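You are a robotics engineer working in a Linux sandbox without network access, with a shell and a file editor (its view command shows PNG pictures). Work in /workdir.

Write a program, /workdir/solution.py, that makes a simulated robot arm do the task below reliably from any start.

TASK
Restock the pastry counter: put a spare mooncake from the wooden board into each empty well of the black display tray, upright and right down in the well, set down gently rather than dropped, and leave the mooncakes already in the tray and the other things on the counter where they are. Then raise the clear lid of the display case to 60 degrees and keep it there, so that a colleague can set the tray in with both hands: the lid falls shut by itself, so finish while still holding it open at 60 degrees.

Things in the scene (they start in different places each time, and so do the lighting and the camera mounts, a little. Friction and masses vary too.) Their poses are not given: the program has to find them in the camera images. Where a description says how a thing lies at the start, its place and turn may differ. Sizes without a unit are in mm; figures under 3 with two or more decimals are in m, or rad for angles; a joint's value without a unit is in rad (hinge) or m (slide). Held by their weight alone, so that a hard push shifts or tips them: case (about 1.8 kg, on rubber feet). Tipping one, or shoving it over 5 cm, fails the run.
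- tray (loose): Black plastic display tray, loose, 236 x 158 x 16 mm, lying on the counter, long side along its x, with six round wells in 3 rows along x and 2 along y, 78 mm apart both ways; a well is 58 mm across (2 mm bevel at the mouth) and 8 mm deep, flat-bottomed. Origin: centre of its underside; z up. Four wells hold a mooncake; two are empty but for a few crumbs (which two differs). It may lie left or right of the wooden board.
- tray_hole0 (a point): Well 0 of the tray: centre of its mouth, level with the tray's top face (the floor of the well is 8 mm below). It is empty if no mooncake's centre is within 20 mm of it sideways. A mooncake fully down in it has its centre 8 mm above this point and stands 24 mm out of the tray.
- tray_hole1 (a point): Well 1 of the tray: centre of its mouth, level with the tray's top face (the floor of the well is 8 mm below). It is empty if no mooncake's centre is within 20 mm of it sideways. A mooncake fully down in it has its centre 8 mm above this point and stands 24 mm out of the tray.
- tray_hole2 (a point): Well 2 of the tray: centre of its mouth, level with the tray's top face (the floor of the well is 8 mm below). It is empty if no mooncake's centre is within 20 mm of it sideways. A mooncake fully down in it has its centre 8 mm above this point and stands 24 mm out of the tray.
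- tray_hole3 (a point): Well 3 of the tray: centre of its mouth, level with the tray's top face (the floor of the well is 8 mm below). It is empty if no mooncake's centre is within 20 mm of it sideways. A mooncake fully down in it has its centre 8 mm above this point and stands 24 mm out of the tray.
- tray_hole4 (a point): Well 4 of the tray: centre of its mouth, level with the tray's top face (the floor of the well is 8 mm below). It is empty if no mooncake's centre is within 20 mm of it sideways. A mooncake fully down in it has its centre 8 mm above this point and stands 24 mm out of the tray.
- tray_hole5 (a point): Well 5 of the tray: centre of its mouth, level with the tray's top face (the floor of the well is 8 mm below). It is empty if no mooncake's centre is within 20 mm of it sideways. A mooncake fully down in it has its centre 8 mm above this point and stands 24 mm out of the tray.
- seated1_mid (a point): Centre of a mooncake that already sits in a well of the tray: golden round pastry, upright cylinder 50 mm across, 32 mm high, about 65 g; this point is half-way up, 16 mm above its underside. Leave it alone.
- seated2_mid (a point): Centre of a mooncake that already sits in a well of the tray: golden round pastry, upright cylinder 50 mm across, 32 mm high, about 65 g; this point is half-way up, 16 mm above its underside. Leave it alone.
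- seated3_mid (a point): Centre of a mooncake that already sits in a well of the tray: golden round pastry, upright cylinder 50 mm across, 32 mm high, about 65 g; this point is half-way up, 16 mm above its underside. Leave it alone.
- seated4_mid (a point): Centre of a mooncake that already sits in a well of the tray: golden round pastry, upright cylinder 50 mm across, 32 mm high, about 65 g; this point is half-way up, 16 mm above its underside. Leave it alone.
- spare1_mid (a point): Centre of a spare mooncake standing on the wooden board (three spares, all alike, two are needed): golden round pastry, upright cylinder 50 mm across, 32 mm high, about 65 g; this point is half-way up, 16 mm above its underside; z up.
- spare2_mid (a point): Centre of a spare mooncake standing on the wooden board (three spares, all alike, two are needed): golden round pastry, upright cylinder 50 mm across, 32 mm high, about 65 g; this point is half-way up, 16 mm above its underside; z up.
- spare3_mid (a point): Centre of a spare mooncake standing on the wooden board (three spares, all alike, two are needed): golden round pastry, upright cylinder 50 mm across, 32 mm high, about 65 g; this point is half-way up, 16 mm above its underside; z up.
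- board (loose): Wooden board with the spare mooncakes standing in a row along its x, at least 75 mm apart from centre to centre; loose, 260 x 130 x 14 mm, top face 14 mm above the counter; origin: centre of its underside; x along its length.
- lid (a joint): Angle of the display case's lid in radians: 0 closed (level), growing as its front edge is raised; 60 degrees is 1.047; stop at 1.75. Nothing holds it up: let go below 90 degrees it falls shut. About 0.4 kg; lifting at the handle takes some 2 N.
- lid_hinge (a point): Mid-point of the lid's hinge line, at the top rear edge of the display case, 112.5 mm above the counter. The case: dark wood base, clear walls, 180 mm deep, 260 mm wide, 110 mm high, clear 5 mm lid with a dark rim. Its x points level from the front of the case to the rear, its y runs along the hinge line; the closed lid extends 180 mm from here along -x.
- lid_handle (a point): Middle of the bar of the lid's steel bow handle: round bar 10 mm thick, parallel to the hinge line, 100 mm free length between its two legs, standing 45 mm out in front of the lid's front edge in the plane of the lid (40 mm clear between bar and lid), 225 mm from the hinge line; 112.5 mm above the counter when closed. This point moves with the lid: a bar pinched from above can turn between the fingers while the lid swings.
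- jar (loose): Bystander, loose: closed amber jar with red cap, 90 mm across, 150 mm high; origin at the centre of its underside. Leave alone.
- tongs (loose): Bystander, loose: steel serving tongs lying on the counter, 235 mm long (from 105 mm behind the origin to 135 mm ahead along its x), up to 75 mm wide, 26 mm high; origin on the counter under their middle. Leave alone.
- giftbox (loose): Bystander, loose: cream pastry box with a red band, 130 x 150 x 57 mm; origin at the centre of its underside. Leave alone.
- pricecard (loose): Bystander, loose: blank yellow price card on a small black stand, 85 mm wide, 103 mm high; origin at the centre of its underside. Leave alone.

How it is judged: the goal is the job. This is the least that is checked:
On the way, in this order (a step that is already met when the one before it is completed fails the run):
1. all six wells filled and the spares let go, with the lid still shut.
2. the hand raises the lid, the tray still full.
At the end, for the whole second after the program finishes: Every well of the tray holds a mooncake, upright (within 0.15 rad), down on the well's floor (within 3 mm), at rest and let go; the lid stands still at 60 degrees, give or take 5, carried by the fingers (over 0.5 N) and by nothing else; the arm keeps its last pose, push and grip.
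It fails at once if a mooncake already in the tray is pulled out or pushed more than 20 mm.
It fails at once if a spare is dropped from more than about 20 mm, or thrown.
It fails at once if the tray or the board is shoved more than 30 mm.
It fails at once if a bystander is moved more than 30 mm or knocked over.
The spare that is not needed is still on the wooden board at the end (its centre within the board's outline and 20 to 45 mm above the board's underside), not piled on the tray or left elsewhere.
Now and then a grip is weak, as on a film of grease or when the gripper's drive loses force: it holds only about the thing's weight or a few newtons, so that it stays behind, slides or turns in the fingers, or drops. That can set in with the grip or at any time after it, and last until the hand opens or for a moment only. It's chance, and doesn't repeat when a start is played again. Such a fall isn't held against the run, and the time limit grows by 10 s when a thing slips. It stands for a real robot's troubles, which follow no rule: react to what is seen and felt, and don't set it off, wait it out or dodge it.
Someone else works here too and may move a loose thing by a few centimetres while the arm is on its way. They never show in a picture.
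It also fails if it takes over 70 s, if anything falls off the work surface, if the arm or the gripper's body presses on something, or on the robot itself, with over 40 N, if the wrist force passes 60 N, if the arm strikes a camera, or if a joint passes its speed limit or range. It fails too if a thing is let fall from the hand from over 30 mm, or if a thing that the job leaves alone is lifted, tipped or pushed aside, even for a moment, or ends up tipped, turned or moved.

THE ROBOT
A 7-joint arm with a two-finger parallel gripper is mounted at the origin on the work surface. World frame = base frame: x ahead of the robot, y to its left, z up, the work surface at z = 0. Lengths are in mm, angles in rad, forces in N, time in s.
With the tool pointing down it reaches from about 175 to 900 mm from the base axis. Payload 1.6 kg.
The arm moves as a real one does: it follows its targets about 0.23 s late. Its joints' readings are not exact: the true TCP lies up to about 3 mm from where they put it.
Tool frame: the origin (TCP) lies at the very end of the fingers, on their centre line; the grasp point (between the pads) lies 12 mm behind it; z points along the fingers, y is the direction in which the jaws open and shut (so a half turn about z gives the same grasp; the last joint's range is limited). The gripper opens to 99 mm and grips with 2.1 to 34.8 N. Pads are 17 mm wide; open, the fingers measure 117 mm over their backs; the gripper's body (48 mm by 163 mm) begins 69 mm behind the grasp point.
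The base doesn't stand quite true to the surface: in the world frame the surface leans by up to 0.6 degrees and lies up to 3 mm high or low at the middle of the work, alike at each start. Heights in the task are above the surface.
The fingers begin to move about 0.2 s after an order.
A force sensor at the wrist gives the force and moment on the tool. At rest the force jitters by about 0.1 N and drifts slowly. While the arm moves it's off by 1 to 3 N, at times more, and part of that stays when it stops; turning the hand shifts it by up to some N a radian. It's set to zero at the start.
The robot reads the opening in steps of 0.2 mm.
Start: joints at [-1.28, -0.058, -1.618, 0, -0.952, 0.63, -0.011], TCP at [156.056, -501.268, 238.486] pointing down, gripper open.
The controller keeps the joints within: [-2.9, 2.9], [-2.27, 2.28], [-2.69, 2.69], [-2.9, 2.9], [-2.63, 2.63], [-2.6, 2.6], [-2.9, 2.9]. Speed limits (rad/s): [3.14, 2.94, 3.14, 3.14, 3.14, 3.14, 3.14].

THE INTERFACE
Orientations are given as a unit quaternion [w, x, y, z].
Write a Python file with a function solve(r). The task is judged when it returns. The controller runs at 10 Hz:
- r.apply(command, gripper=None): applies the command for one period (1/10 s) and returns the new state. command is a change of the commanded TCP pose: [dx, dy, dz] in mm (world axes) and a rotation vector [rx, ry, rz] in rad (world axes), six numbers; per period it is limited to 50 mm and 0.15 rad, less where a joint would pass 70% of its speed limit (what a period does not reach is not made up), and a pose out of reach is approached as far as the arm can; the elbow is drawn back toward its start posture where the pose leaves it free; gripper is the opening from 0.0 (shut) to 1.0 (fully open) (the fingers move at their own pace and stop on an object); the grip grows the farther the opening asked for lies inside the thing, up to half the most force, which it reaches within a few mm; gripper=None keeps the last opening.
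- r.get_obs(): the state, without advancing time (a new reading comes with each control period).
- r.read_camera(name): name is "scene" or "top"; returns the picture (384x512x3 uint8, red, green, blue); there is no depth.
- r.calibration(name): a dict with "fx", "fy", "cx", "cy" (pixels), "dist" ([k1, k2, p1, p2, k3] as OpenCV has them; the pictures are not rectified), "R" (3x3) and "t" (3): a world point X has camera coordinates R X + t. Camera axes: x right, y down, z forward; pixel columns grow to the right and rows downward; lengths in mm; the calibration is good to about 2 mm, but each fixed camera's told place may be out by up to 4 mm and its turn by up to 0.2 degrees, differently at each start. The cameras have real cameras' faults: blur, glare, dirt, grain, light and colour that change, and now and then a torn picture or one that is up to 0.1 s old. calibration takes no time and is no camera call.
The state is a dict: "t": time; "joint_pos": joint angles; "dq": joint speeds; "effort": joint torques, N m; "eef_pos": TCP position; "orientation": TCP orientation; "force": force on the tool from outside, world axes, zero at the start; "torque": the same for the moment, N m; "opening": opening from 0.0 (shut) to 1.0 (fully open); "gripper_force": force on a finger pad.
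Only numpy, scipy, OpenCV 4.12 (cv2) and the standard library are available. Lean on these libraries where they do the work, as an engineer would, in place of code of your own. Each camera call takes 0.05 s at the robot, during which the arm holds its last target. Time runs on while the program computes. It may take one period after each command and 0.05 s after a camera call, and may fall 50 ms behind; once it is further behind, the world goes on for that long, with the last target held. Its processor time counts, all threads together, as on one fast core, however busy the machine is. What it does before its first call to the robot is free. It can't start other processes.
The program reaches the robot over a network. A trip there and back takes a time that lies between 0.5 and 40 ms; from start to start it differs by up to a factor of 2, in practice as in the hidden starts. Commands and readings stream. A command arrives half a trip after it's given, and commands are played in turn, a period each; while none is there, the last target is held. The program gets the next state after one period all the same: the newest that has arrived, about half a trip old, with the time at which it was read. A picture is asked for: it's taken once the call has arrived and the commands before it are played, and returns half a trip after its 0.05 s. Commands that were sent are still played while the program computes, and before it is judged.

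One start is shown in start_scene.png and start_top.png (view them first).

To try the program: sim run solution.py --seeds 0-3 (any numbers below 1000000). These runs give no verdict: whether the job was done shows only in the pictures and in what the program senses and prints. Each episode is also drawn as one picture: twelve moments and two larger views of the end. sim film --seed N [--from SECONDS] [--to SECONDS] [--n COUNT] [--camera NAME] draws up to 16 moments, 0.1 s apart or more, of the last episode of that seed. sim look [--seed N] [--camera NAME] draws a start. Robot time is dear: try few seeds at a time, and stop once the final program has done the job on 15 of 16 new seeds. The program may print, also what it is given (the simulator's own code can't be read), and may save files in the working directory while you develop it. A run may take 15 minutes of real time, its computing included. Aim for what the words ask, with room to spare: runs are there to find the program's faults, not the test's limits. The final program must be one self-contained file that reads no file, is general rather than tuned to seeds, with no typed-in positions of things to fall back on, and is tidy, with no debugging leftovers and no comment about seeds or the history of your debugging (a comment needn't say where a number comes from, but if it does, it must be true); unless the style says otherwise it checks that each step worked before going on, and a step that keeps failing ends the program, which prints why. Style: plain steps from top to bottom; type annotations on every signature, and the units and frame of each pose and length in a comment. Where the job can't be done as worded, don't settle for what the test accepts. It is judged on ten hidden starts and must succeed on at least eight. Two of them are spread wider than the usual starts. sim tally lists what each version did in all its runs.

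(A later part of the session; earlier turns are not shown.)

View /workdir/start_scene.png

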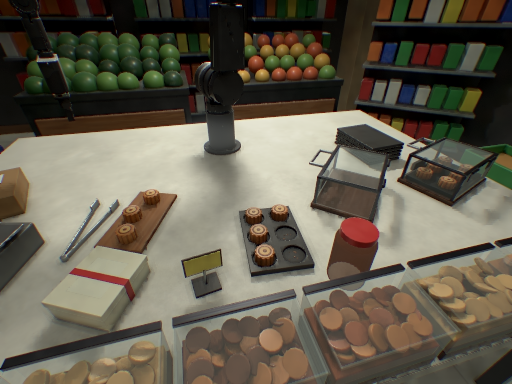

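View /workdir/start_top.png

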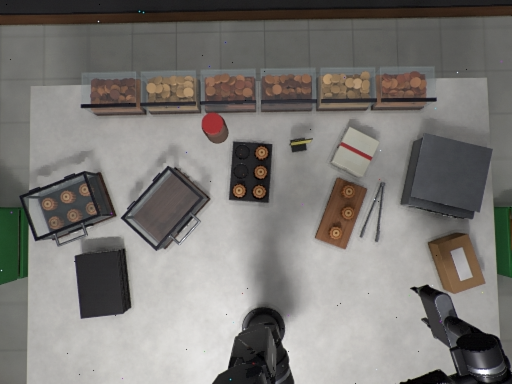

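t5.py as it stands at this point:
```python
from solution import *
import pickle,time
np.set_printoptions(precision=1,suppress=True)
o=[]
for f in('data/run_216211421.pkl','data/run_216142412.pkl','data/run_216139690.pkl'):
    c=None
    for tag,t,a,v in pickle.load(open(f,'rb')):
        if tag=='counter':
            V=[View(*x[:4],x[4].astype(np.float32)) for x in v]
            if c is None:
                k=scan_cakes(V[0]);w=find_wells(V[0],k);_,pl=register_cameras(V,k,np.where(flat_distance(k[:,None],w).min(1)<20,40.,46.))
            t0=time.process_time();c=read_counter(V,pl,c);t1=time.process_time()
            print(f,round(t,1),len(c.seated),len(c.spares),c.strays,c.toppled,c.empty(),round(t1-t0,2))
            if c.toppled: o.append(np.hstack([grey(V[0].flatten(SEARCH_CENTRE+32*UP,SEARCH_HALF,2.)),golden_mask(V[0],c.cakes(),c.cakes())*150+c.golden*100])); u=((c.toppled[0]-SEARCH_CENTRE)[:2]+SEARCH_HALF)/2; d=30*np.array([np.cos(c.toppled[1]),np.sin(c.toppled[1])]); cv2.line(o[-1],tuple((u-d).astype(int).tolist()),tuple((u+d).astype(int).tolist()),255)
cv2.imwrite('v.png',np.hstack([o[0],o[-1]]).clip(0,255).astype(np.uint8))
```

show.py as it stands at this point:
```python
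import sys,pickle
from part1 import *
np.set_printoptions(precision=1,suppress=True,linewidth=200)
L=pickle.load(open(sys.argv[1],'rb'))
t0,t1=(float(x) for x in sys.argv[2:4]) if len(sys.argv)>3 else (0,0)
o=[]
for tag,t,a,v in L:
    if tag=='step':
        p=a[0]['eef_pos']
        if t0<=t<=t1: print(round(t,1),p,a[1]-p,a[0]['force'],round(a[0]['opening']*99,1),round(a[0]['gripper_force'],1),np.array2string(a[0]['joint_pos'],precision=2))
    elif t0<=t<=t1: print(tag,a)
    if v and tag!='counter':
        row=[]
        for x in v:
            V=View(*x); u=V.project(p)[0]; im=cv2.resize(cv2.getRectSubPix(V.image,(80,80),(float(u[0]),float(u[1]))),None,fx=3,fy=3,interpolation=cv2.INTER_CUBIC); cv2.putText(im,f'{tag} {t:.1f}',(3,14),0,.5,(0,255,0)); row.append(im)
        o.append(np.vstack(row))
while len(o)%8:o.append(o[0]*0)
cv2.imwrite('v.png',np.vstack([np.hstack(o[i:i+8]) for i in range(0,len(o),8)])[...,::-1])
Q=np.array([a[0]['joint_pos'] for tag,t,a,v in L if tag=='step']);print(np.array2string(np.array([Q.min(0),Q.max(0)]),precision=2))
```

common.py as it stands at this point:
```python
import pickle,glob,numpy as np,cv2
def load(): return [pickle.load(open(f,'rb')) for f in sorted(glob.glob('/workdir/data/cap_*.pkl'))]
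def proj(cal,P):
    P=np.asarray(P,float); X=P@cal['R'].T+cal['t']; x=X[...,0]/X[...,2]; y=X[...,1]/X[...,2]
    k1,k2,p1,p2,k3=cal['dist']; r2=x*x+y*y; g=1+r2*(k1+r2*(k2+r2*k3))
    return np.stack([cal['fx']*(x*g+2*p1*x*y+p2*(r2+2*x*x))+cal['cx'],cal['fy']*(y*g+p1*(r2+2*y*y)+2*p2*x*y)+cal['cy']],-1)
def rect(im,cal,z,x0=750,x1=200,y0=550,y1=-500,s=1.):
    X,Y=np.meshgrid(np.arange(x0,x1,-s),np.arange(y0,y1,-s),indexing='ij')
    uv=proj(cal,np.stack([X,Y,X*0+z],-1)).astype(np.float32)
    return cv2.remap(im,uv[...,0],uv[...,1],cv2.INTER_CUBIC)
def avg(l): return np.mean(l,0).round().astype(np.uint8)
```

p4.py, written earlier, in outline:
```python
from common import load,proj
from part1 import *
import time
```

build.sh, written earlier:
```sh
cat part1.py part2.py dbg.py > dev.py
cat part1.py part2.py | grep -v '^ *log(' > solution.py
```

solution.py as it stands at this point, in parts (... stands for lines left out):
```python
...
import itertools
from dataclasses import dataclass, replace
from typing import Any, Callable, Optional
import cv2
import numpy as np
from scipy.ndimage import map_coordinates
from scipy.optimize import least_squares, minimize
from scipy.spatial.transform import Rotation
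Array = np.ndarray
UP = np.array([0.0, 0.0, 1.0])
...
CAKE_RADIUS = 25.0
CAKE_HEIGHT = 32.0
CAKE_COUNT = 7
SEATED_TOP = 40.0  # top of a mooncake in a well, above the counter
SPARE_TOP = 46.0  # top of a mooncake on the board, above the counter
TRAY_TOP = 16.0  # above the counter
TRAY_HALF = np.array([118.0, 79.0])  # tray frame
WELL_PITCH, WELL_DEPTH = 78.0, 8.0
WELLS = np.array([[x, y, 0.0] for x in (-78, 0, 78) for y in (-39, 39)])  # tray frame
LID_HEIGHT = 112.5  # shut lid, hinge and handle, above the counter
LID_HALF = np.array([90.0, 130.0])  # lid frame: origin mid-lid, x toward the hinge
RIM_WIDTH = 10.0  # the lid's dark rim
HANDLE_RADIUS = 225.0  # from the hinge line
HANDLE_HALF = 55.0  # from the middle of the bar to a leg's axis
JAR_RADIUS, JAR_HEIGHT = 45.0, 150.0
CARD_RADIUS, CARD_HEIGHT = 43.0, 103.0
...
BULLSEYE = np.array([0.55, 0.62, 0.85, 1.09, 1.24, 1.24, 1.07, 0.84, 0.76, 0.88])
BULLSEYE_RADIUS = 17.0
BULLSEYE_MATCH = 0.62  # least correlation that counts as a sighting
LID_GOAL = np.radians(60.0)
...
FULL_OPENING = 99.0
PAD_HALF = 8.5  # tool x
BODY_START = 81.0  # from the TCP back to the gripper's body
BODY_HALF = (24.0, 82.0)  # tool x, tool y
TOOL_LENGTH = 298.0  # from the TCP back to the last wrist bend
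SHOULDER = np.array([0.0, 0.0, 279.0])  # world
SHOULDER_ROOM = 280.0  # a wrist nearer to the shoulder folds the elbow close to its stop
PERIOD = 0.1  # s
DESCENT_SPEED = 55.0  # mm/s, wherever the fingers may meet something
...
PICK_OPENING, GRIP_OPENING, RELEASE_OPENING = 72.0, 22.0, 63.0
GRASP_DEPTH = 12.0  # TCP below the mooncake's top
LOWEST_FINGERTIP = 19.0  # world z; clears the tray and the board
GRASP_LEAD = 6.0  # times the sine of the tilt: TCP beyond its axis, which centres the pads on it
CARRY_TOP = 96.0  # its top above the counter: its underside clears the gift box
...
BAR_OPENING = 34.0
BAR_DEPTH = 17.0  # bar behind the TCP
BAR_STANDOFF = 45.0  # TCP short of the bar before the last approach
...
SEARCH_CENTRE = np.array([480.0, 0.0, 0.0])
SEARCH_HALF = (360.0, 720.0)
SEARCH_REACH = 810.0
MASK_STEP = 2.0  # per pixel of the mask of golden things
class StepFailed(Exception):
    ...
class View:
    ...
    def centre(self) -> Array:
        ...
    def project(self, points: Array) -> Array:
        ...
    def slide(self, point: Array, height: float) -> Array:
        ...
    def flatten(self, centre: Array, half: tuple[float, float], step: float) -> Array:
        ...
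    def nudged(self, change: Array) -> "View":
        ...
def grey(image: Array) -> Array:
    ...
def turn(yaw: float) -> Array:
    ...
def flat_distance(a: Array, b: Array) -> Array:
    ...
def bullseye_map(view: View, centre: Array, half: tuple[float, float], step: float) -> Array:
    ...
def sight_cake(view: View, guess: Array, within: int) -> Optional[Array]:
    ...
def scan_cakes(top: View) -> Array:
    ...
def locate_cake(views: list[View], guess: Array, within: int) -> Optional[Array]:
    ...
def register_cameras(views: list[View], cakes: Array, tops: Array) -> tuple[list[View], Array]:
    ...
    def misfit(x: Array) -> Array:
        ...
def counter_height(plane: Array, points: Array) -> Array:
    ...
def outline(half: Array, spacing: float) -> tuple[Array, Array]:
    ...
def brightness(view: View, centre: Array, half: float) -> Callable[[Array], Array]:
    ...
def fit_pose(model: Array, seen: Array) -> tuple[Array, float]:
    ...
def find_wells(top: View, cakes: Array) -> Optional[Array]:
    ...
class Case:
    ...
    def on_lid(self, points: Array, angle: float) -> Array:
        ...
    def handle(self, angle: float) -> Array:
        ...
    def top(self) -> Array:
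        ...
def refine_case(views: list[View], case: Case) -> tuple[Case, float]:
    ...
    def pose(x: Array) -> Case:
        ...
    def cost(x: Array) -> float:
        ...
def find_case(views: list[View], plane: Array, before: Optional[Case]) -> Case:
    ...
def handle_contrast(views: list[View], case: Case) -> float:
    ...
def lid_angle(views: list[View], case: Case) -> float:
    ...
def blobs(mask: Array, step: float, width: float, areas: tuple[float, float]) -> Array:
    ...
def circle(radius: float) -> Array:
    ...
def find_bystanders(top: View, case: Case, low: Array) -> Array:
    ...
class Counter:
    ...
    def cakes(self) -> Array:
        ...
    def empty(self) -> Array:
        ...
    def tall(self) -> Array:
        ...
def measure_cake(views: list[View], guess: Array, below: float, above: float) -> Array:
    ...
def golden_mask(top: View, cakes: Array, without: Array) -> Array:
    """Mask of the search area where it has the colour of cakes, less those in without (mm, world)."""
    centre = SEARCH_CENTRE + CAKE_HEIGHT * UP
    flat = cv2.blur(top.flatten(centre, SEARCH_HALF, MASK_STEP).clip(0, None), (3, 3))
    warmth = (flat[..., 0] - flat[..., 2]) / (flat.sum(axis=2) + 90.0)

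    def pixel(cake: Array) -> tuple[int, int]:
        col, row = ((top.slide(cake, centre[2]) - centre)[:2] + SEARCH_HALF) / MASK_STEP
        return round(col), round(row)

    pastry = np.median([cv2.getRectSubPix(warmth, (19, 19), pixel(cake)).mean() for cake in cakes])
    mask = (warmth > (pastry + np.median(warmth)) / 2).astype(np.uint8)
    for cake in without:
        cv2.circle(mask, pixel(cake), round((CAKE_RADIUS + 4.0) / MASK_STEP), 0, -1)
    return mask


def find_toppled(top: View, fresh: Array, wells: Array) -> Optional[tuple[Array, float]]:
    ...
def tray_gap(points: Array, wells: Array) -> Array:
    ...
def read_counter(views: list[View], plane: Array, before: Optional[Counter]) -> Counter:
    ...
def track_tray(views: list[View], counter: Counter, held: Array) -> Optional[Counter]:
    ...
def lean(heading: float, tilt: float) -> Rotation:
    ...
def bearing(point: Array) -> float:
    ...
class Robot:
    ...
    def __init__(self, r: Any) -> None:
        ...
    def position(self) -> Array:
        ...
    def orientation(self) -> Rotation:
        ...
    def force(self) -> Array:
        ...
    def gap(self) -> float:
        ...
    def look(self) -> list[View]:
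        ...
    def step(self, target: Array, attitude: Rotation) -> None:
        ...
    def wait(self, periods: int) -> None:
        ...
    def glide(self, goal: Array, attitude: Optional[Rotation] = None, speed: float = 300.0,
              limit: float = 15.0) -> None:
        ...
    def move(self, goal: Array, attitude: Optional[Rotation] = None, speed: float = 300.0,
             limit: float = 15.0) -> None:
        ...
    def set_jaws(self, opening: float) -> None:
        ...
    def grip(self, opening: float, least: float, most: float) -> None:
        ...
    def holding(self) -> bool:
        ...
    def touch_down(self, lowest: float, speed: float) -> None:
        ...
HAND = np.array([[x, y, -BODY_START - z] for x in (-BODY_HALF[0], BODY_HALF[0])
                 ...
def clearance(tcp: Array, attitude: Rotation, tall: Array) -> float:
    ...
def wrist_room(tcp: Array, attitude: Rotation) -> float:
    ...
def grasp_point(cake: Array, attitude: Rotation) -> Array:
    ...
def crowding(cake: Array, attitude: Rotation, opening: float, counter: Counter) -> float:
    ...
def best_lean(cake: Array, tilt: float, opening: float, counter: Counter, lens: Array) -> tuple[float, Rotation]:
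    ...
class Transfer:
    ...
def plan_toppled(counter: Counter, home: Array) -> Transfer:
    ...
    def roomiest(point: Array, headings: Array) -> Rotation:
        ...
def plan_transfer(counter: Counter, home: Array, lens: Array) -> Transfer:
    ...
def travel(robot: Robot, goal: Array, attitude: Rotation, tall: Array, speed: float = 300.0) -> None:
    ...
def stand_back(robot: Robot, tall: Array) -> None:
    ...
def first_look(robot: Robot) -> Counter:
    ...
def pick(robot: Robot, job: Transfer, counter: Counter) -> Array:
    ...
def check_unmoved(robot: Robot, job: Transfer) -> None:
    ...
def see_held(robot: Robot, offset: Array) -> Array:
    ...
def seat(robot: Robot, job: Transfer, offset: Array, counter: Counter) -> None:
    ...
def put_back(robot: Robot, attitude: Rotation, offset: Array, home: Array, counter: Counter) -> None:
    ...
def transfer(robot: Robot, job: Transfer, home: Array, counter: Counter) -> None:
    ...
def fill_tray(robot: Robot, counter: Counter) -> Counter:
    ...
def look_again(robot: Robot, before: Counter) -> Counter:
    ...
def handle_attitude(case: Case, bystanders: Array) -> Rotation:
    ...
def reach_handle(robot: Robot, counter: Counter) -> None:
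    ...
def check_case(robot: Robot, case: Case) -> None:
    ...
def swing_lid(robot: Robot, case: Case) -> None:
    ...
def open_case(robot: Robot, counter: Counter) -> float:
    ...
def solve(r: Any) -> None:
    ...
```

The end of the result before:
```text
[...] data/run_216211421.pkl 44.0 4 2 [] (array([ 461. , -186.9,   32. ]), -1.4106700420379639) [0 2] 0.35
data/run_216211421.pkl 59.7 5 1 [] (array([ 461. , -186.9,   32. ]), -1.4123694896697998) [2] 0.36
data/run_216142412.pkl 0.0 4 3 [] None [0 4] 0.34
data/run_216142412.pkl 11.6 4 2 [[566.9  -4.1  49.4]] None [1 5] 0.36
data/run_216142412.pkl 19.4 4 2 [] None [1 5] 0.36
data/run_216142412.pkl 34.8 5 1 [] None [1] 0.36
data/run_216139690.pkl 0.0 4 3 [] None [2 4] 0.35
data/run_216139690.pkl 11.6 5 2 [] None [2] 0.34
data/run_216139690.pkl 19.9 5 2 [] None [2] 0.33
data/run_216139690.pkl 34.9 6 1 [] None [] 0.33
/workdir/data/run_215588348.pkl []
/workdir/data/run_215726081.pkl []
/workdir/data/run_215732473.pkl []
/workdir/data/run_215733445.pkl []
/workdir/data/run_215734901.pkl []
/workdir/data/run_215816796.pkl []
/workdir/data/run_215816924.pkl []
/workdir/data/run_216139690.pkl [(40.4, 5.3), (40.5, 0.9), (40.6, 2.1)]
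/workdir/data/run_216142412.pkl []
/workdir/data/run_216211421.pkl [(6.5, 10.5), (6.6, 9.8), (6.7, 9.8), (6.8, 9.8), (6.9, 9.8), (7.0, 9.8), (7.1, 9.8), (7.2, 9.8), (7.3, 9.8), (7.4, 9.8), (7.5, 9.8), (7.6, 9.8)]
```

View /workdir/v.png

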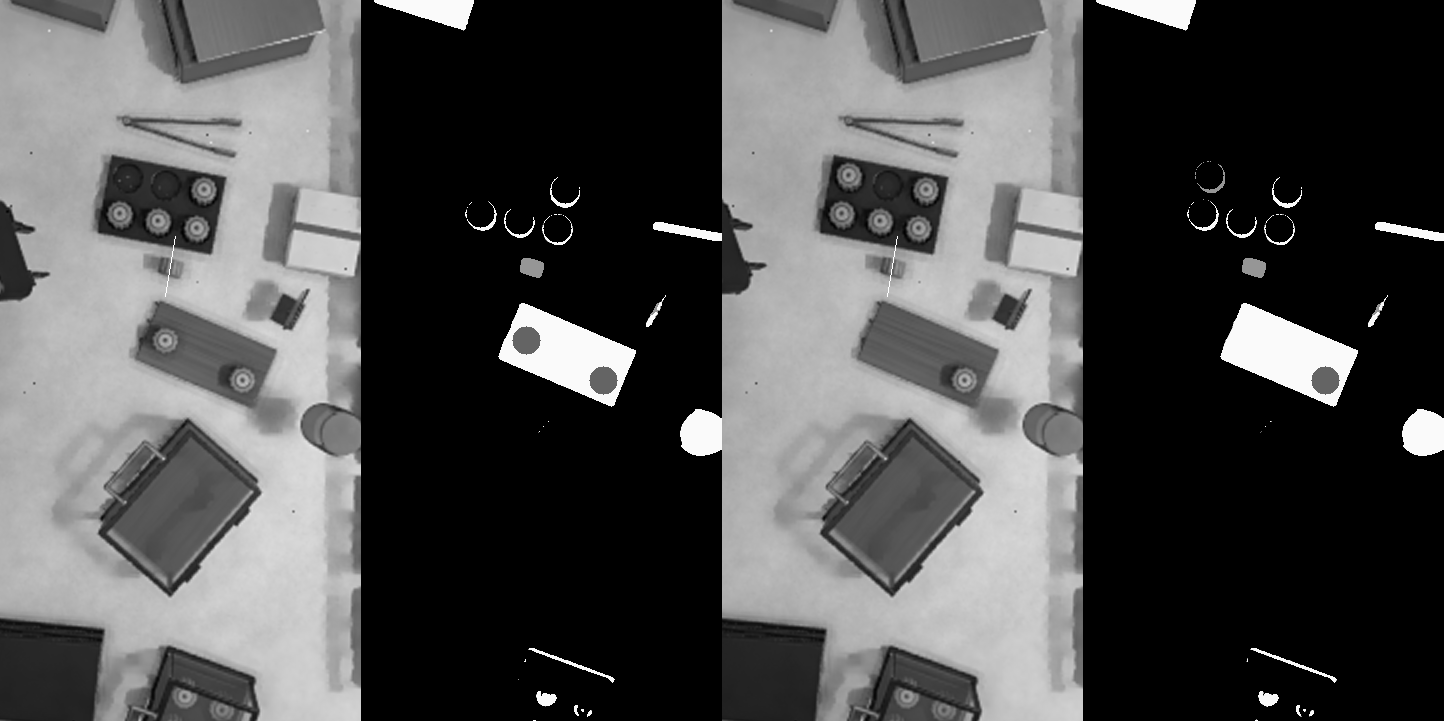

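```bash
cd /workdir; python3 - <<'E'
s=open('part2.py').read()
s=s.replace('''MASK_STEP), 0, -1)
    return mask
''','''MASK_STEP), 0, -1)
    return cv2.morphologyEx(mask, cv2.MORPH_OPEN, np.ones((7, 7)))
''')
open('part2.py','w').write(s)
E
sed -i 's/NDROP\/2/NDROP\/1/' build.sh; sh build.sh; python3 t5.py | sed -n 5,12p;  sim run drop.py --seeds 10-13 | grep -v -E 'hover|track|tilt|angle' | cut -c1-190
```

```text
data/run_216211421.pkl 36.5 4 2 [] (array([ 460.8, -187.2,   32. ]), -1.4063169956207275) [0 2] 0.34
data/run_216211421.pkl 44.0 4 2 [] (array([ 460.8, -187.2,   32. ]), -1.406982421875) [0 2] 0.33
data/run_216211421.pkl 59.7 5 1 [] (array([ 460.8, -187.2,   32. ]), -1.4085197448730469) [2] 0.39
data/run_216142412.pkl 0.0 4 3 [] None [0 4] 0.33
data/run_216142412.pkl 11.6 4 2 [[566.9  -4.1  49.4]] None [1 5] 0.32
data/run_216142412.pkl 19.4 4 2 [] (array([589.2,  -3. ,  44. ]), -0.6341474652290344) [1 5] 0.35
data/run_216142412.pkl 34.8 5 1 [] (array([589.3,  -3.3,  44. ]), -0.6089583039283752) [1] 0.32
data/run_216139690.pkl 0.0 4 3 [] None [2 4] 0.32
seed 10: ran (78.14 s, 1.03 s of it while the program computed)
  peaks (forces smoothed over 0.04 s; joint_speed as a share of its limit): {'wrist_N': 16.33, 'joint_speed': 0.53}
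  printed:
    0.0 counter 4 3 [] None [3 4]
    0.0 plan [486.7 -40.9  46.4] 3 [3.1 0.7 3.1] [ 2.7  0.7 -3.1]
    6.5 gripped 49.53 17.4 [ 0.4 -0.5  0.1]
    INJECT [488.9 -53.1  83.3]
    Moving a mooncake: it slipped out of the fingers.
    10.1 counter 4 2 [] (array([ 473.2, -160. ,   32. ]), 1.5091019868850708) [1 2]
    10.1 plan [ 473.2 -160.    32. ] None [3.1 0.  3.1] [3.1 0.  3.1]
    14.8 gripped 31.84 17.38 [ 0.  -0.5  0.5]
    22.9 counter 4 2 [] None [1 2]
    22.9 plan [568.1 -47.   45.9] 2 [3.1 0.7 3.1] [2.7 0.7 3.1]
    28.3 gripped 49.53 17.4 [ 0.6 -0.8  0.2]
    Moving a mooncake: it slipped out of the fingers.
    31.0 counter 4 2 [] None [1 2]
    31.0 plan [568.5 -42.4  45.9] 2 [3.1 0.7 3.1] [2.7 0.7 3.1]
    36.4 gripped 49.53 17.4 [ 0.3 -1.   0.5]
    39.0 held [ -4.9   0.2 -11.5] [ -4.8   2.2 -12.1] [True, True]
    40.7 held [ -4.8   2.2 -12.1] [ -4.2   2.6 -11.5] [True, True]
    43.0 held [ -4.2   2.6 -11.5] [ -4.1   3.5 -12.4] [True, True]
    43.0 down [0.  0.  0.1] [ 0.6 -1.4  3.2]
    46.5 counter 5 1 [] None [1]
    46.5 plan [654.2 -38.5  45.4] 1 [3.1 0.7 3.1] [2.7 0.7 3.1]
    52.4 gripped 49.53 17.4 [ 0.4 -0.8  0.5]
    55.5 held [ -5.    0.1 -11.6] [ -5.    2.6 -11.8] [True, True]
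    57.3 held [ -5.    2.6 -11.8] [ -4.3   3.3 -11.4] [True, True]
    59.6 held [ -4.3   3.3 -11.4] [ -4.7   3.3 -12.1] [True, True]
    59.6 down [-0.   0.4 -0. ] [ 1.3 -1.1  3.3]
    63.3 counter 6 0 [] None []
    Six wells filled; 0 spare seen on the board.
    67.7 case [474.5 185.1 111.3] [474.5 185.  111.3] 0.52 0.0
    69.9 case [474.5 185.1 111.3] [474.4 185.2 111.3] 0.52 -0.0
    70.9 gripped 9.08 17.39 [-0.3 -0.6 -1.6]
    76.2 end [ 0.4 -0.3  0.5] [-3.5 -2.5  4.8] 8.46
    Holding the lid at 60.0 degrees.
    /workdir/data/run_216529589.pkl
seed 11: ran (69.37 s, 1.62 s of it while the program computed)
  peaks (forces smoothed over 0.04 s; joint_speed as a share of its limit): {'wrist_N': 6.66, 'joint_speed': 0.31}
  printed:
    0.0 counter 4 3 [] None [2 3]
    0.0 plan [ 452.6 -143.1   46.6] 2 [3.  0.6 3.1] [-3.1  0.6 -3.1]
    6.3 gripped 49.53 17.4 [-0.2 -0.1  0.6]
    INJECT [ 457.4 -144.3   75.3]
    Moving a mooncake: it slipped out of the fingers.
    9.6 counter 4 3 [] None [2 3]
    9.6 plan [ 448.8 -114.9   46.2] 2 [3.  0.6 3.1] [-3.1  0.6 -3.1]
    14.9 gripped 49.53 17.4 [-0.5  0.4  0.7]
    17.0 held [ -4.    0.2 -11.8] [ -4.7   0.3 -11.6] [True, True]
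    18.7 held [ -4.7   0.3 -11.6] [ -4.2  -0.1 -11.1] [True, True]
    21.0 held [ -4.2  -0.1 -11.1] [ -4.4  -0.1 -12.5] [True, True]
    21.0 down [-0.4  0.2 -0.7] [-0.   0.1  2.9]
    24.5 counter 5 2 [] None [2]
    24.5 plan [ 446.4 -235.    46.7] 2 [2.7 0.7 3.1] [-3.1  0.7  3.1]
    Moving a mooncake: it is no longer where it was.
    31.6 counter 5 2 [] None [2]
    31.6 plan [ 446.5 -235.    46.7] 2 [2.7 0.7 3.1] [-3.1  0.7 -3.1]
    Moving a mooncake: it is no longer where it was.
    38.7 counter 5 2 [] None [3]
    38.7 plan [ 446.5 -235.    46.7] 3 [ 2.7  0.7 -3.1] [-3.1  0.7 -3.1]
    Moving a mooncake: it is no longer where it was.
    45.9 counter 5 2 [] None [3]
    45.9 plan [ 446.3 -235.    46.6] 3 [2.7 0.7 3.1] [-3.1  0.7 -3.1]
    Moving a mooncake: it is no longer where it was.
    53.0 counter 5 2 [] None [2]
    53.0 plan [ 446.3 -235.    46.6] 2 [ 2.7  0.7 -3.1] [-3.1  0.7 -3.1]
    Moving a mooncake: it is no longer where it was.
    60.2 counter 5 2 [] None [2]
    60.2 plan [ 446.4 -235.    46.6] 2 [2.7 0.7 3.1] [-3.1  0.7 -3.1]
    Moving a mooncake: it is no longer where it was.
    67.3 counter 5 2 [] None [2]
    Stopped: the tray could not be filled.
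    /workdir/data/run_216518032.pkl
seed 12: ran (41.52 s, 0.67 s of it while the program computed)
  peaks (forces smoothed over 0.04 s; joint_speed as a share of its limit): {'wrist_N': 8.76, 'joint_speed': 0.52}
  printed:
    0.0 counter 4 3 [] None [1 4]
    0.0 plan [639.9 -96.9  45.4] 1 [3.1 0.7 3.1] [2.7 0.7 3.1]
    6.5 gripped 49.53 17.4 [ 0.1 -0.2  0.3]
    INJECT [ 532.1 -283.8   84.1]
    Moving a mooncake: it slipped out of the fingers.
    11.0 counter 5 2 [] None [4]
    11.0 plan [642.2  -4.7  44.8] 4 [ 3.1  0.7 -3.1] [-3.1  0.7 -3.1]
    16.9 gripped 49.53 17.4 [-0.2 -0.2  0.4]
    19.9 held [ -5.    0.1 -11.5] [ -4.9   1.2 -12.4] [True, True]
    21.6 held [ -4.9   1.2 -12.4] [ -4.8   1.1 -11.6] [True, True]
    23.9 held [ -4.8   1.1 -11.6] [ -5.1   1.6 -12.3] [True, True]
    23.9 down [-0.4 -0.1 -0.4] [ 0.9 -0.1  2.5]
    27.2 counter 6 1 [] None []
    Six wells filled; 1 spare seen on the board.
    31.2 case [427.9 211.3 110.4] [427.8 211.2 110.4] 0.61 -0.0
    33.3 case [427.9 211.3 110.4] [427.8 211.2 110.4] 0.62 -0.0
    34.3 gripped 9.23 17.4 [ 0.5  0.  -2.1]
    39.6 end [ 0.1 -0.3 -0. ] [-0.  -0.5 -2.6] 9.38
    Holding the lid at 60.0 degrees.
    /workdir/data/run_216458766.pkl
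seed 13: ran (44.06 s, 0.66 s of it while the program computed)
  peaks (forces smoothed over 0.04 s; joint_speed as a share of its limit): {'wrist_N': 6.43, 'joint_speed': 0.39}; upsets: ['case was moved 32 mm at 30.3 s']
  printed:
    0.0 counter 4 3 [] None [0 2]
    0.0 plan [469.1  64.4  46.6] 0 [-3.1  0.6  3.1] [2.8 0.6 3.1]
    6.4 gripped 49.53 17.4 [-0.  -0.4  0.1]
    INJECT [ 425.  -188.7   85.8]
    8.9 held [ -4.1   0.1 -11.8] [ -3.6   2.3 -12.1] [True, False]
    Moving a mooncake: it slipped out of the fingers.
    11.8 counter 5 2 [] None [2]
    11.8 plan [540.2 113.1  46.1] 2 [-3.   0.7 -3.1] [ 2.8  0.7 -3.1]
    17.5 gripped 49.53 17.4 [ 0.4 -0.7 -0.3]
    20.3 held [ -5.1   0.1 -11.6] [ -4.7   2.2 -12.4] [True, True]
    21.9 held [ -4.7   2.2 -12.4] [ -3.9   2.7 -11.8] [True, True]
    24.1 held [ -3.9   2.7 -11.8] [ -6.7   2.8 -14.2] [True, True]
    24.1 down [-0.1  0.  -0.1] [-0.6 -0.7 -0.1]
    27.4 counter 6 1 [] None []
    Six wells filled; 1 spare seen on the board.
    31.1 case [476.3 302.  110.8] [475.9 308.3 110.8] 0.1 0.02
    Raising the lid: the case has been moved.
    34.0 case [459.  277.6 110.9] [459.  277.7 110.9] 0.29 0.0
    36.0 case [459.  277.6 110.9] [459.  277.8 110.9] 0.29 0.0
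    36.9 gripped 9.38 17.4 [ 1.4 -0.6 -3. ]
    42.2 end [ 0.1 -0.2 -0.2] [-2.1  1.3 -2.8] 9.38
    Holding the lid at 60.5 degrees.
    /workdir/data/run_216469581.pkl
seed 10 drawn, picture: /workdir/pics/film_35_10.png
seed 11 drawn, picture: /workdir/pics/film_35_11.png
seed 12 drawn, picture: /workdir/pics/film_35_12.png
seed 13 drawn, picture: /workdir/pics/film_35_13.png
4 run
```

```bash
cd /workdir; python3 show.py data/run_216529589.pkl 69.9 77 | grep -v '^[0-9]' | cut -c1-150 | sed 's/np.float64//;s/array//g' | awk 'NR%2'; python3 show.py data/run_216529589.pkl 28.2 29.2;  cp v.png v2.png;  python3 show.py data/run_216518032.pkl 24 40 | grep hover
```

View /workdir/v.png

View /workdir/pics/film_35_10.png

```text
case (([474.5, 185.1, 111.3]), ([474.4, 185.2, 111.3]), (0.5234901905059814), np.float64(-0.0010486977537444986))
arc ((0.0), ([-1.5, -0.6, -1.7]), ([-0.6, -0.1]), ([ 10.5,   4.9, -12.4]), 9.1)
arc ((0.01), ([-2.5, -0.8, -1.6]), ([-2.3,  0.3]), ([ 10.5,   4.9, -12.4]), 9.1)
arc ((0.03), ([-2.8, -0.2, -1.9]), ([-2.8,  0.5]), ([ 10.3,   4.9, -12.4]), 9.1)
arc ((0.07), ([-4.8,  0.4, -1.6]), ([-2.6,  1.9]), ([ 10.2,   4.8, -12.4]), 9.1)
arc ((0.11), ([-5.2, -0.3, -2.3]), ([-4.2,  2. ]), ([  9.8,   4.7, -12.4]), 9.1)
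arc ((0.17), ([-2.5,  2.6, -3.5]), ([-2.8,  2.1]), ([  9.5,   4.5, -12.3]), 9.1)
arc ((0.24), ([ 0.7,  3.5, -4.5]), ([0.4, 4.1]), ([  9.4,   4.9, -12.3]), 8.9)
arc ((0.31), ([ 3.8,  2.9, -3. ]), ([4.7, 3.4]), ([  9.6,   5.2, -12.5]), 8.8)
arc ((0.38), ([ 3.8,  2. , -5.1]), ([5. , 0.4]), ([ 10.2,   5.5, -12.7]), 8.8)
arc ((0.46), ([ 4.4,  0.9, -3.7]), ([ 6.8, -0.9]), ([ 10.9,   5.8, -13.1]), 8.6)
arc ((0.54), ([ 4.6, -1.7, -4. ]), ([ 5.9, -1.1]), ([ 11.5,   6.1, -13.4]), 8.6)
arc ((0.62), ([ 2.4, -2.7, -3.1]), ([ 4.6, -4.1]), ([ 12.1,   6. , -13.8]), 8.5)
arc ((0.7), ([-1.5, -4. , -1.9]), ([ 0.3, -3.9]), ([ 12.3,   5.7, -13.8]), 8.5)
arc ((0.78), ([-0.2, -2.5, -0.8]), ([-2. , -3.2]), ([ 12.4,   5.5, -13.8]), 8.5)
arc ((0.84), ([ 0.7, -0.7, -1.3]), ([ 1.5, -1.2]), ([ 12.4,   5.5, -13.8]), 8.5)
arc ((0.91), ([-0.3,  1.6, -3. ]), ([ 1.7, -1. ]), ([ 12.4,   5.5, -13.8]), 8.6)
arc ((0.96), ([ 2.1,  1.8, -4.8]), ([3.3, 0.6]), ([ 12.5,   5.5, -14. ]), 8.6)
arc ((1.0), ([ 1.1,  1.9, -6.2]), ([5.9, 1.6]), ([ 12.8,   5.7, -14.6]), 8.6)
arc ((1.03), ([ 1.3,  2.7, -5.4]), ([5.7, 2.2]), ([ 13.2,   5.9, -15.3]), 8.6)
arc ((1.05), ([-1.5,  2.8, -2.7]), ([4.6, 2.7]), ([ 13.5,   6.1, -15.8]), 8.6)
arc ((1.05), ([-2.3,  2.2, -0.7]), ([1.6, 3.1]), ([ 13.4,   6.3, -15.8]), 8.5)
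arc ((1.05), ([-3. ,  1.9,  0.8]), ([-0.7,  3.1]), ([ 13.3,   6.5, -15.8]), 8.5)
arc ((1.05), ([-3.5,  0.9,  1.9]), ([-2.4,  2.5]), ([ 13.2,   6.6, -15.8]), 8.5)
arc ((1.05), ([-2.9, -0. ,  1.6]), ([-3.2,  2.1]), ([ 13.1,   6.6, -15.6]), 8.5)
end (([ 0.4, -0.3,  0.5]), ([-3.5, -2.5,  4.8]), 8.459745762711865)
[[-1.28 -1.09 -2.6  -0.   -1.33 -0.23 -1.11]
28.3 [572.2 -47.3  34. ] [-0.1  0.1 -0.1] [ 0.6 -0.8  0.2] 49.5 17.4 [-0.17 -0.23 -2.4   0.36 -0.43 -0.18 -0.45]
gripped (49.527966101694915, 17.399952113628387, array([ 0.6, -0.8,  0.2]))
28.4 [572.2 -47.3  34. ] [-0.1  0.1  3.6] [ 0.7 -0.7  0.1] 49.7 5.9 [-0.17 -0.23 -2.4   0.36 -0.43 -0.18 -0.45]
28.5 [571.9 -47.4  33.9] [ 0.3  0.2 12.9] [ 1.2 -0.6 -0. ] 49.7 5.3 [-0.17 -0.24 -2.4   0.36 -0.43 -0.18 -0.45]
28.6 [570.5 -47.4  35.4] [ 1.7  0.3 23.5] [ 0.6 -0.6 -1.2] 49.7 5.3 [-0.17 -0.24 -2.4   0.34 -0.44 -0.18 -0.43]
28.7 [571.  -47.4  42.8] [ 1.2  0.2 28.2] [ 0.2 -0.3 -1.8] 49.7 5.3 [-0.17 -0.26 -2.39  0.32 -0.46 -0.18 -0.4 ]
28.8 [572.  -47.3  53.7] [ 0.2  0.2 26.6] [ 0.8 -1.2 -1. ] 36.8 0.0 [-0.17 -0.28 -2.39  0.28 -0.48 -0.17 -0.36]
28.9 [572.8 -47.4  65.3] [-0.6  0.2 15. ] [ 1.6 -0.7  0.4] 23.8 0.0 [-0.16 -0.3  -2.38  0.25 -0.5  -0.16 -0.33]
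29.0 [573.5 -47.5  75. ] [-1.3  0.4  9.4] [ 1.1 -0.8  0.5] 22.1 0.0 [-0.16 -0.32 -2.37  0.23 -0.52 -0.16 -0.31]
29.1 [573.  -47.4  79.4] [-0.9  0.2 12.6] [ 0.8 -1.4 -0.8] 31.2 0.0 [-0.16 -0.33 -2.37  0.22 -0.53 -0.15 -0.29]
29.2 [571.7 -47.2  82. ] [ 0.5  0.  14. ] [-0.3 -1.2 -0.5] 55.5 0.0 [-0.16 -0.34 -2.37  0.21 -0.54 -0.15 -0.28]
[[-1.28 -1.09 -2.6  -0.   -1.33 -0.23 -1.11]
 [ 0.33  0.08 -1.62  0.87 -0.39  0.63  1.41]]
hover (array([ 446.4, -235. ,   46.7]), array([ 446.7, -235. ,   46.6]))
hover (array([ 446.4, -235. ,   46.7]), None)
hover (array([ 446.5, -235. ,   46.7]), array([ 446.6, -235. ,   46.5]))
hover (array([ 446.5, -235. ,   46.7]), None)
```

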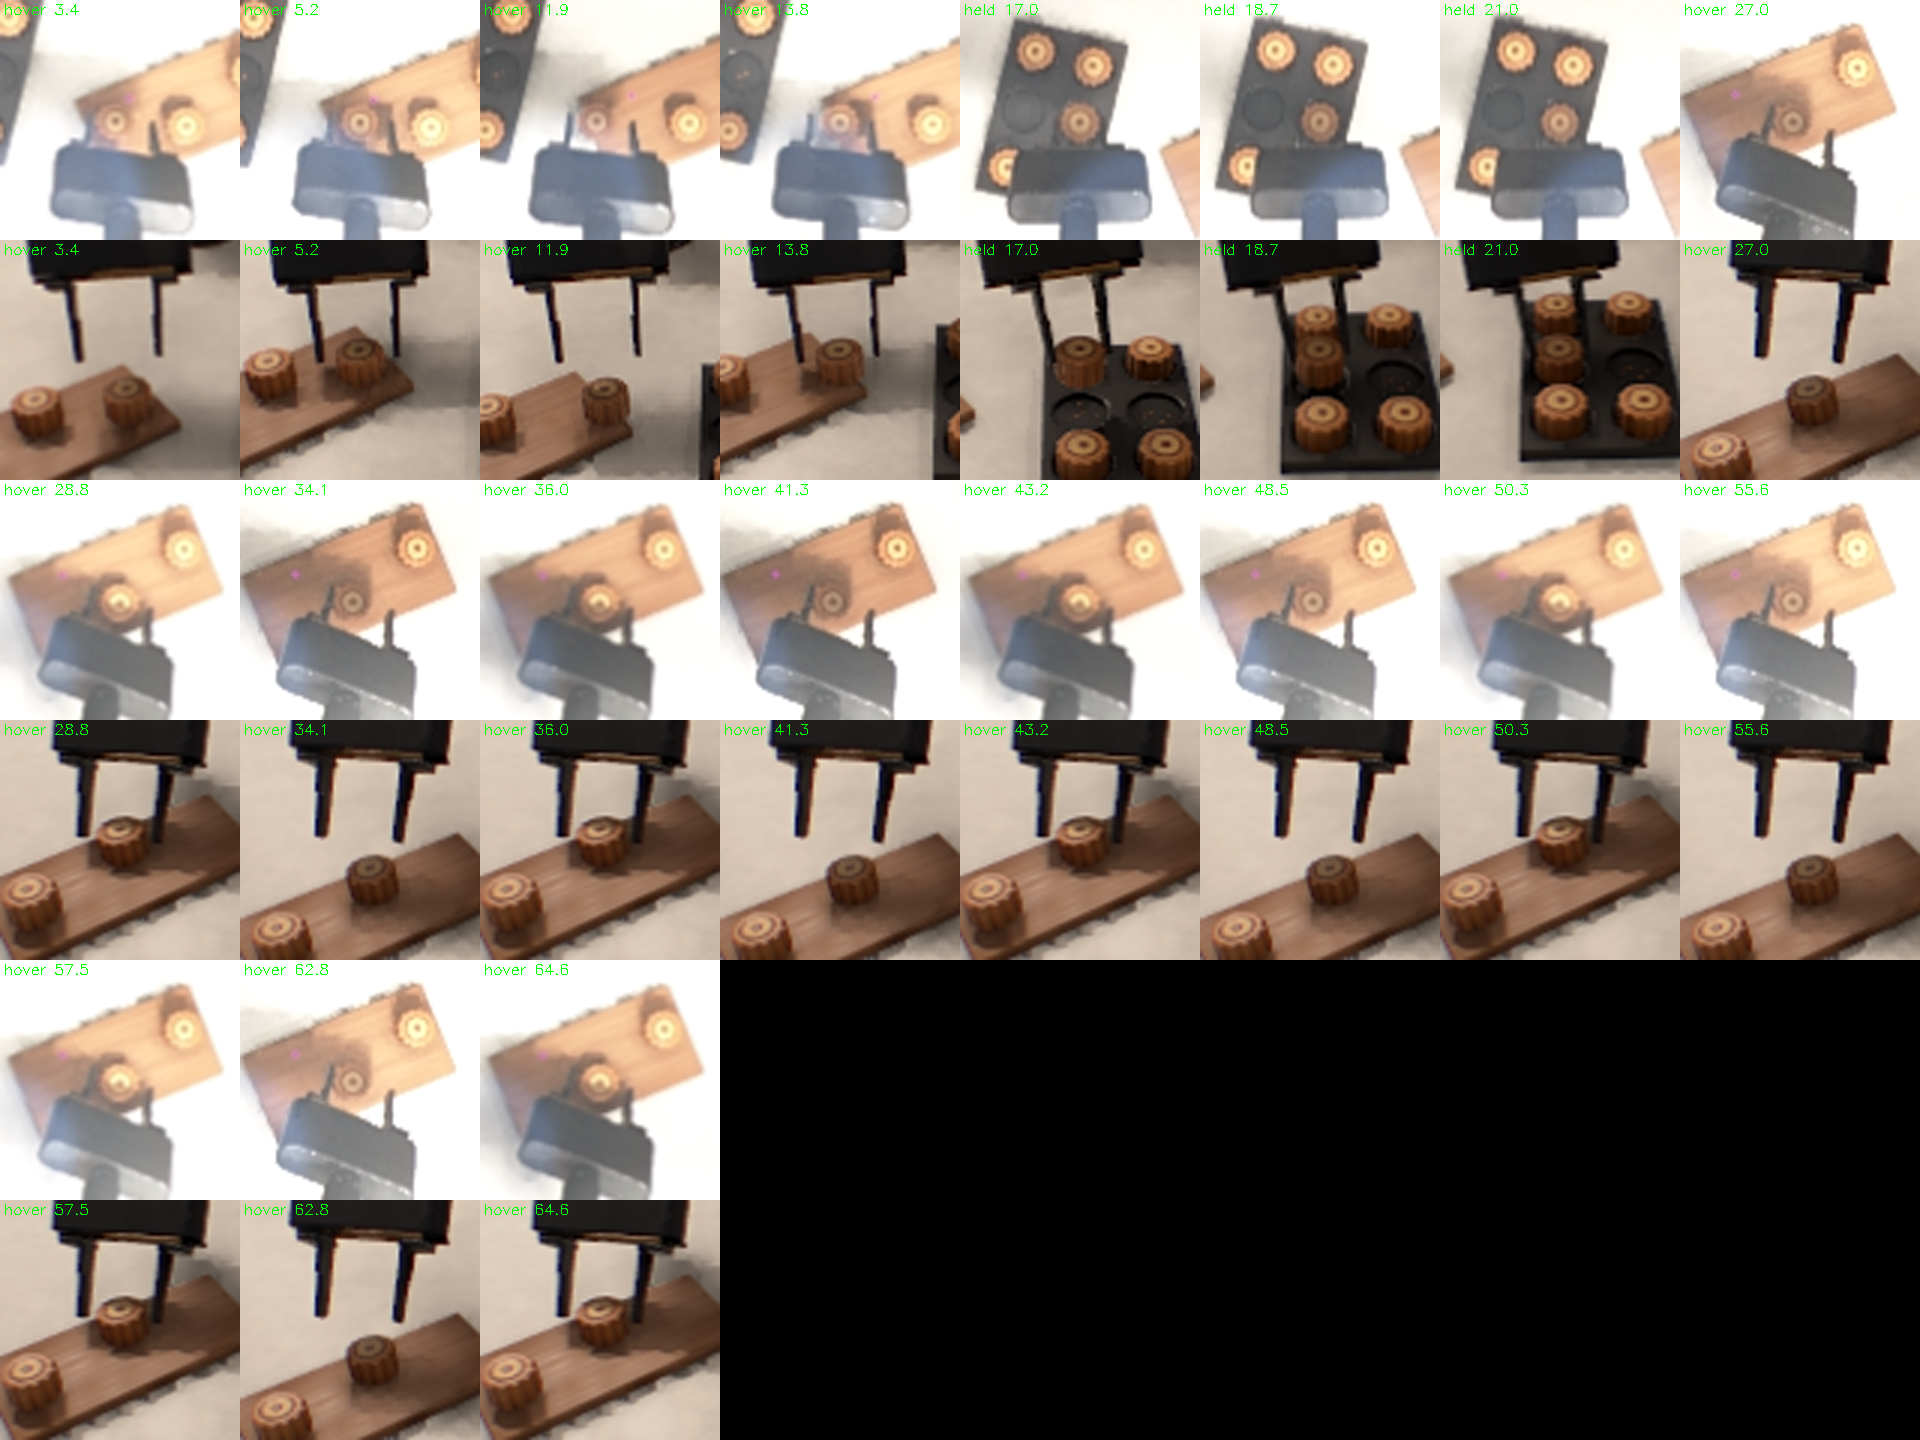

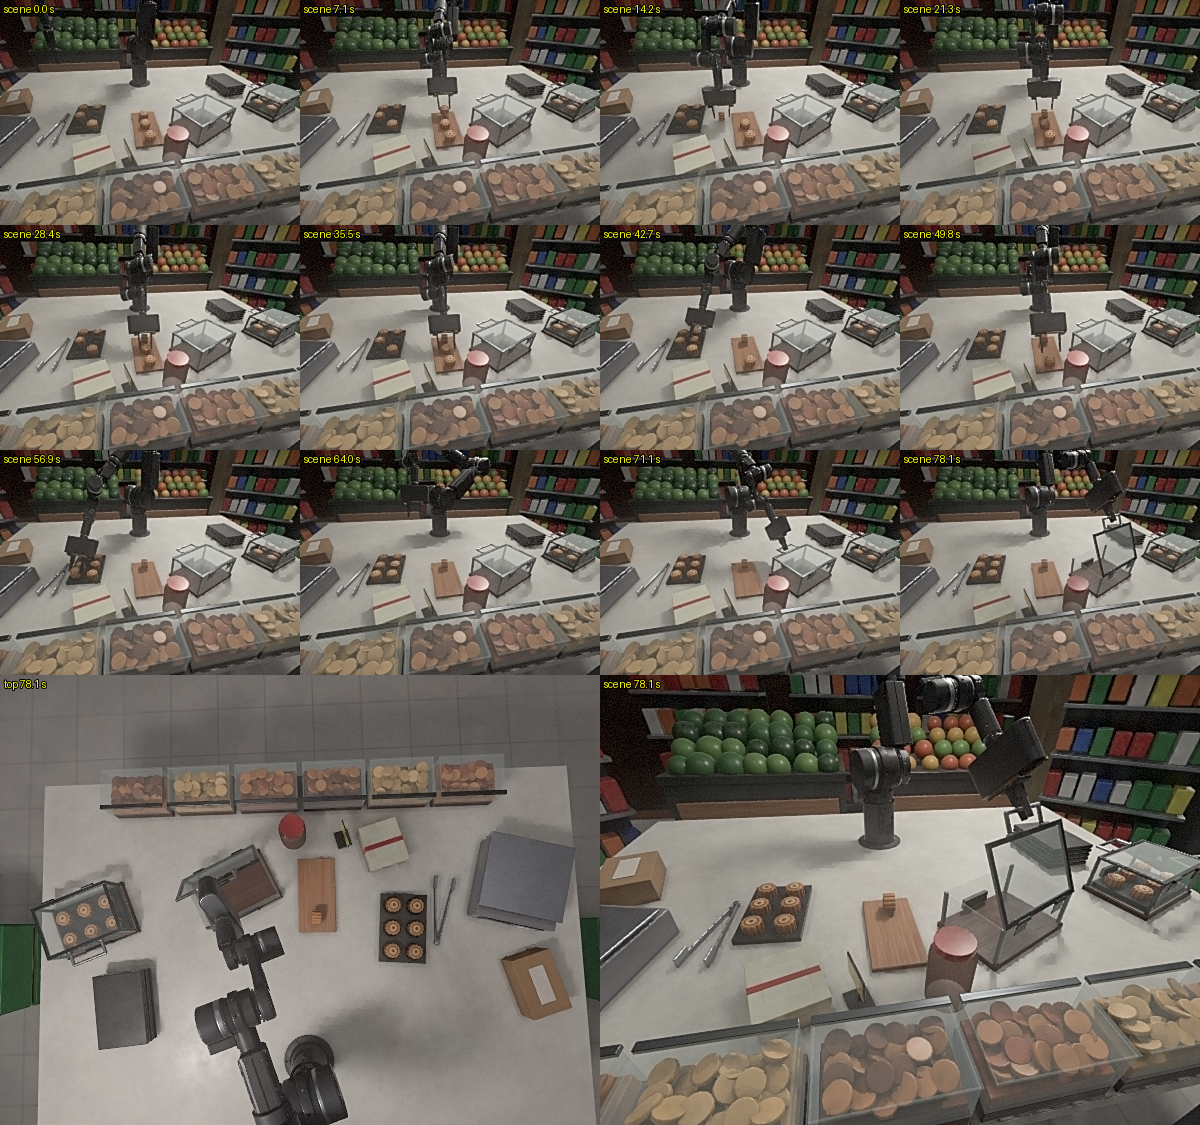

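```bash
cd /workdir; cat > t6.py <<'E'
import solution as S
from solution import *
import pickle,glob
from common import load
from p4 import mkview
np.set_printoptions(precision=2,suppress=True,linewidth=200)
H=[]
for f in sorted(glob.glob('data/run_*')):
    for tag,t,a,v in pickle.load(open(f,'rb')):
        if tag=='hover' and (a[1] is None or flat_distance(a[0],a[1])<3) and abs(a[0][2]-46.5)<2.5: H.append((a[0],[View(*x[:4],x[4].astype(np.float32)) for x in v]))
D=[mkview(d['top_cal'],d['top'][:3]) for d in load()]
C=[scan_cakes(v) for v in D]
def mk(sig,lg,rad):
  def bm(view,centre,half,step):
    pad=round(10/step); n=round(rad/step)
    radius=step*np.hypot(*np.mgrid[-n-pad:n+pad+1,-n-pad:n+pad+1])
    def f(im):
        im=np.log(im.clip(0,None)+10) if lg else im
        return (im-(cv2.GaussianBlur(im,(0,0),sig/step) if sig else im.mean()))[pad:-pad,pad:-pad]
    pat=f(100*np.interp(radius,2.*np.arange(13),np.r_[BULLSEYE,.93,.84,.65]).astype(np.float32))
    flat=f(grey(view.flatten(centre,(half[0]+(n+pad)*step,half[1]+(n+pad)*step),step)))
    s=cv2.matchTemplate(flat,pat,cv2.TM_CCOEFF_NORMED,mask=(radius[pad:-pad,pad:-pad]<=rad).astype(np.float32))
    return np.where(abs(s)<=1,s,0).astype(np.float32)
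  return bm
S.BULLSEYE_MATCH=0
for cfg in[(0,0,17),(0,1,17),(8,1,17),(5,1,17),(3.5,1,17),(3.5,1,20),(5,1,20),(2.5,1,19)]:
    S.bullseye_map=bm=mk(*cfg); out=[]
    for k in(0,1):
        sc=np.array([bm(V[k],c,(4,4),1.).max() for c,V in H]); e=np.array([flat_distance(S.sight_cake(V[k],c,4),c) for c,V in H]); fa=[bm(V[k],c+[0,0,0],(40,40),2.) for c,V in H]
        for m in fa: cv2.circle(m,(20,20),4,0,-1)
        out+=[np.percentile(sc,[0,5,20,50]),np.percentile(e,[50,90,100]),round(max(m.max() for m in fa),2)]
    tp=[];fp=[]
    for v,cs in zip(D,C):
        m=bm(v,SEARCH_CENTRE+40*UP,(320,560),2.)
        for c in cs:
            u=np.rint(((c-SEARCH_CENTRE)[:2]+[320,560])/2).astype(int); tp.append(m[u[1]-1:u[1]+2,u[0]-1:u[0]+2].max()); cv2.circle(m,tuple(u.tolist()),12,0,-1)
        fp.append(m.max())
    print(cfg,*out,'| scan',round(min(tp),2),round(max(fp),2))
print(len(H))
E
python3 t6.py
```

```text
(0, 0, 17) [0.53 0.56 0.77 0.9 ] [0.21 0.63 0.88] 0.59 [0.07 0.54 0.68 0.81] [0.28 0.66 6.07] 0.5 | scan 0.83 0.68
(0, 1, 17) [0.51 0.54 0.76 0.89] [0.21 0.61 0.89] 0.56 [0.09 0.54 0.68 0.81] [0.25 0.59 6.05] 0.48 | scan 0.83 0.68
(8, 1, 17) [0.71 0.74 0.87 0.92] [0.32 0.56 0.85] 0.52 [0.15 0.67 0.8  0.85] [0.33 0.93 5.77] 0.52 | scan 0.78 0.7
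(5, 1, 17) [0.79 0.82 0.92 0.95] [0.29 0.43 0.71] 0.54 [0.16 0.76 0.85 0.88] [0.33 0.78 5.57] 0.52 | scan 0.83 0.72
(3.5, 1, 17) [0.82 0.84 0.91 0.94] [0.27 0.42 0.63] 0.53 [0.16 0.76 0.85 0.88] [0.29 0.67 5.44] 0.49 | scan 0.82 0.68
(3.5, 1, 20) [0.76 0.83 0.87 0.91] [0.21 0.41 0.56] 0.47 [0.15 0.67 0.7  0.8 ] [0.31 0.6  5.01] 0.43 | scan 0.81 0.6
(5, 1, 20) [0.74 0.79 0.86 0.91] [0.23 0.44 0.71] 0.47 [0.15 0.66 0.7  0.81] [0.26 0.62 5.1 ] 0.45 | scan 0.78 0.68
(2.5, 1, 19) [0.79 0.81 0.87 0.89] [0.22 0.4  0.5 ] 0.44 [0.14 0.67 0.72 0.79] [0.31 0.62 5.03] 0.43 | scan 0.76 0.55
68
```

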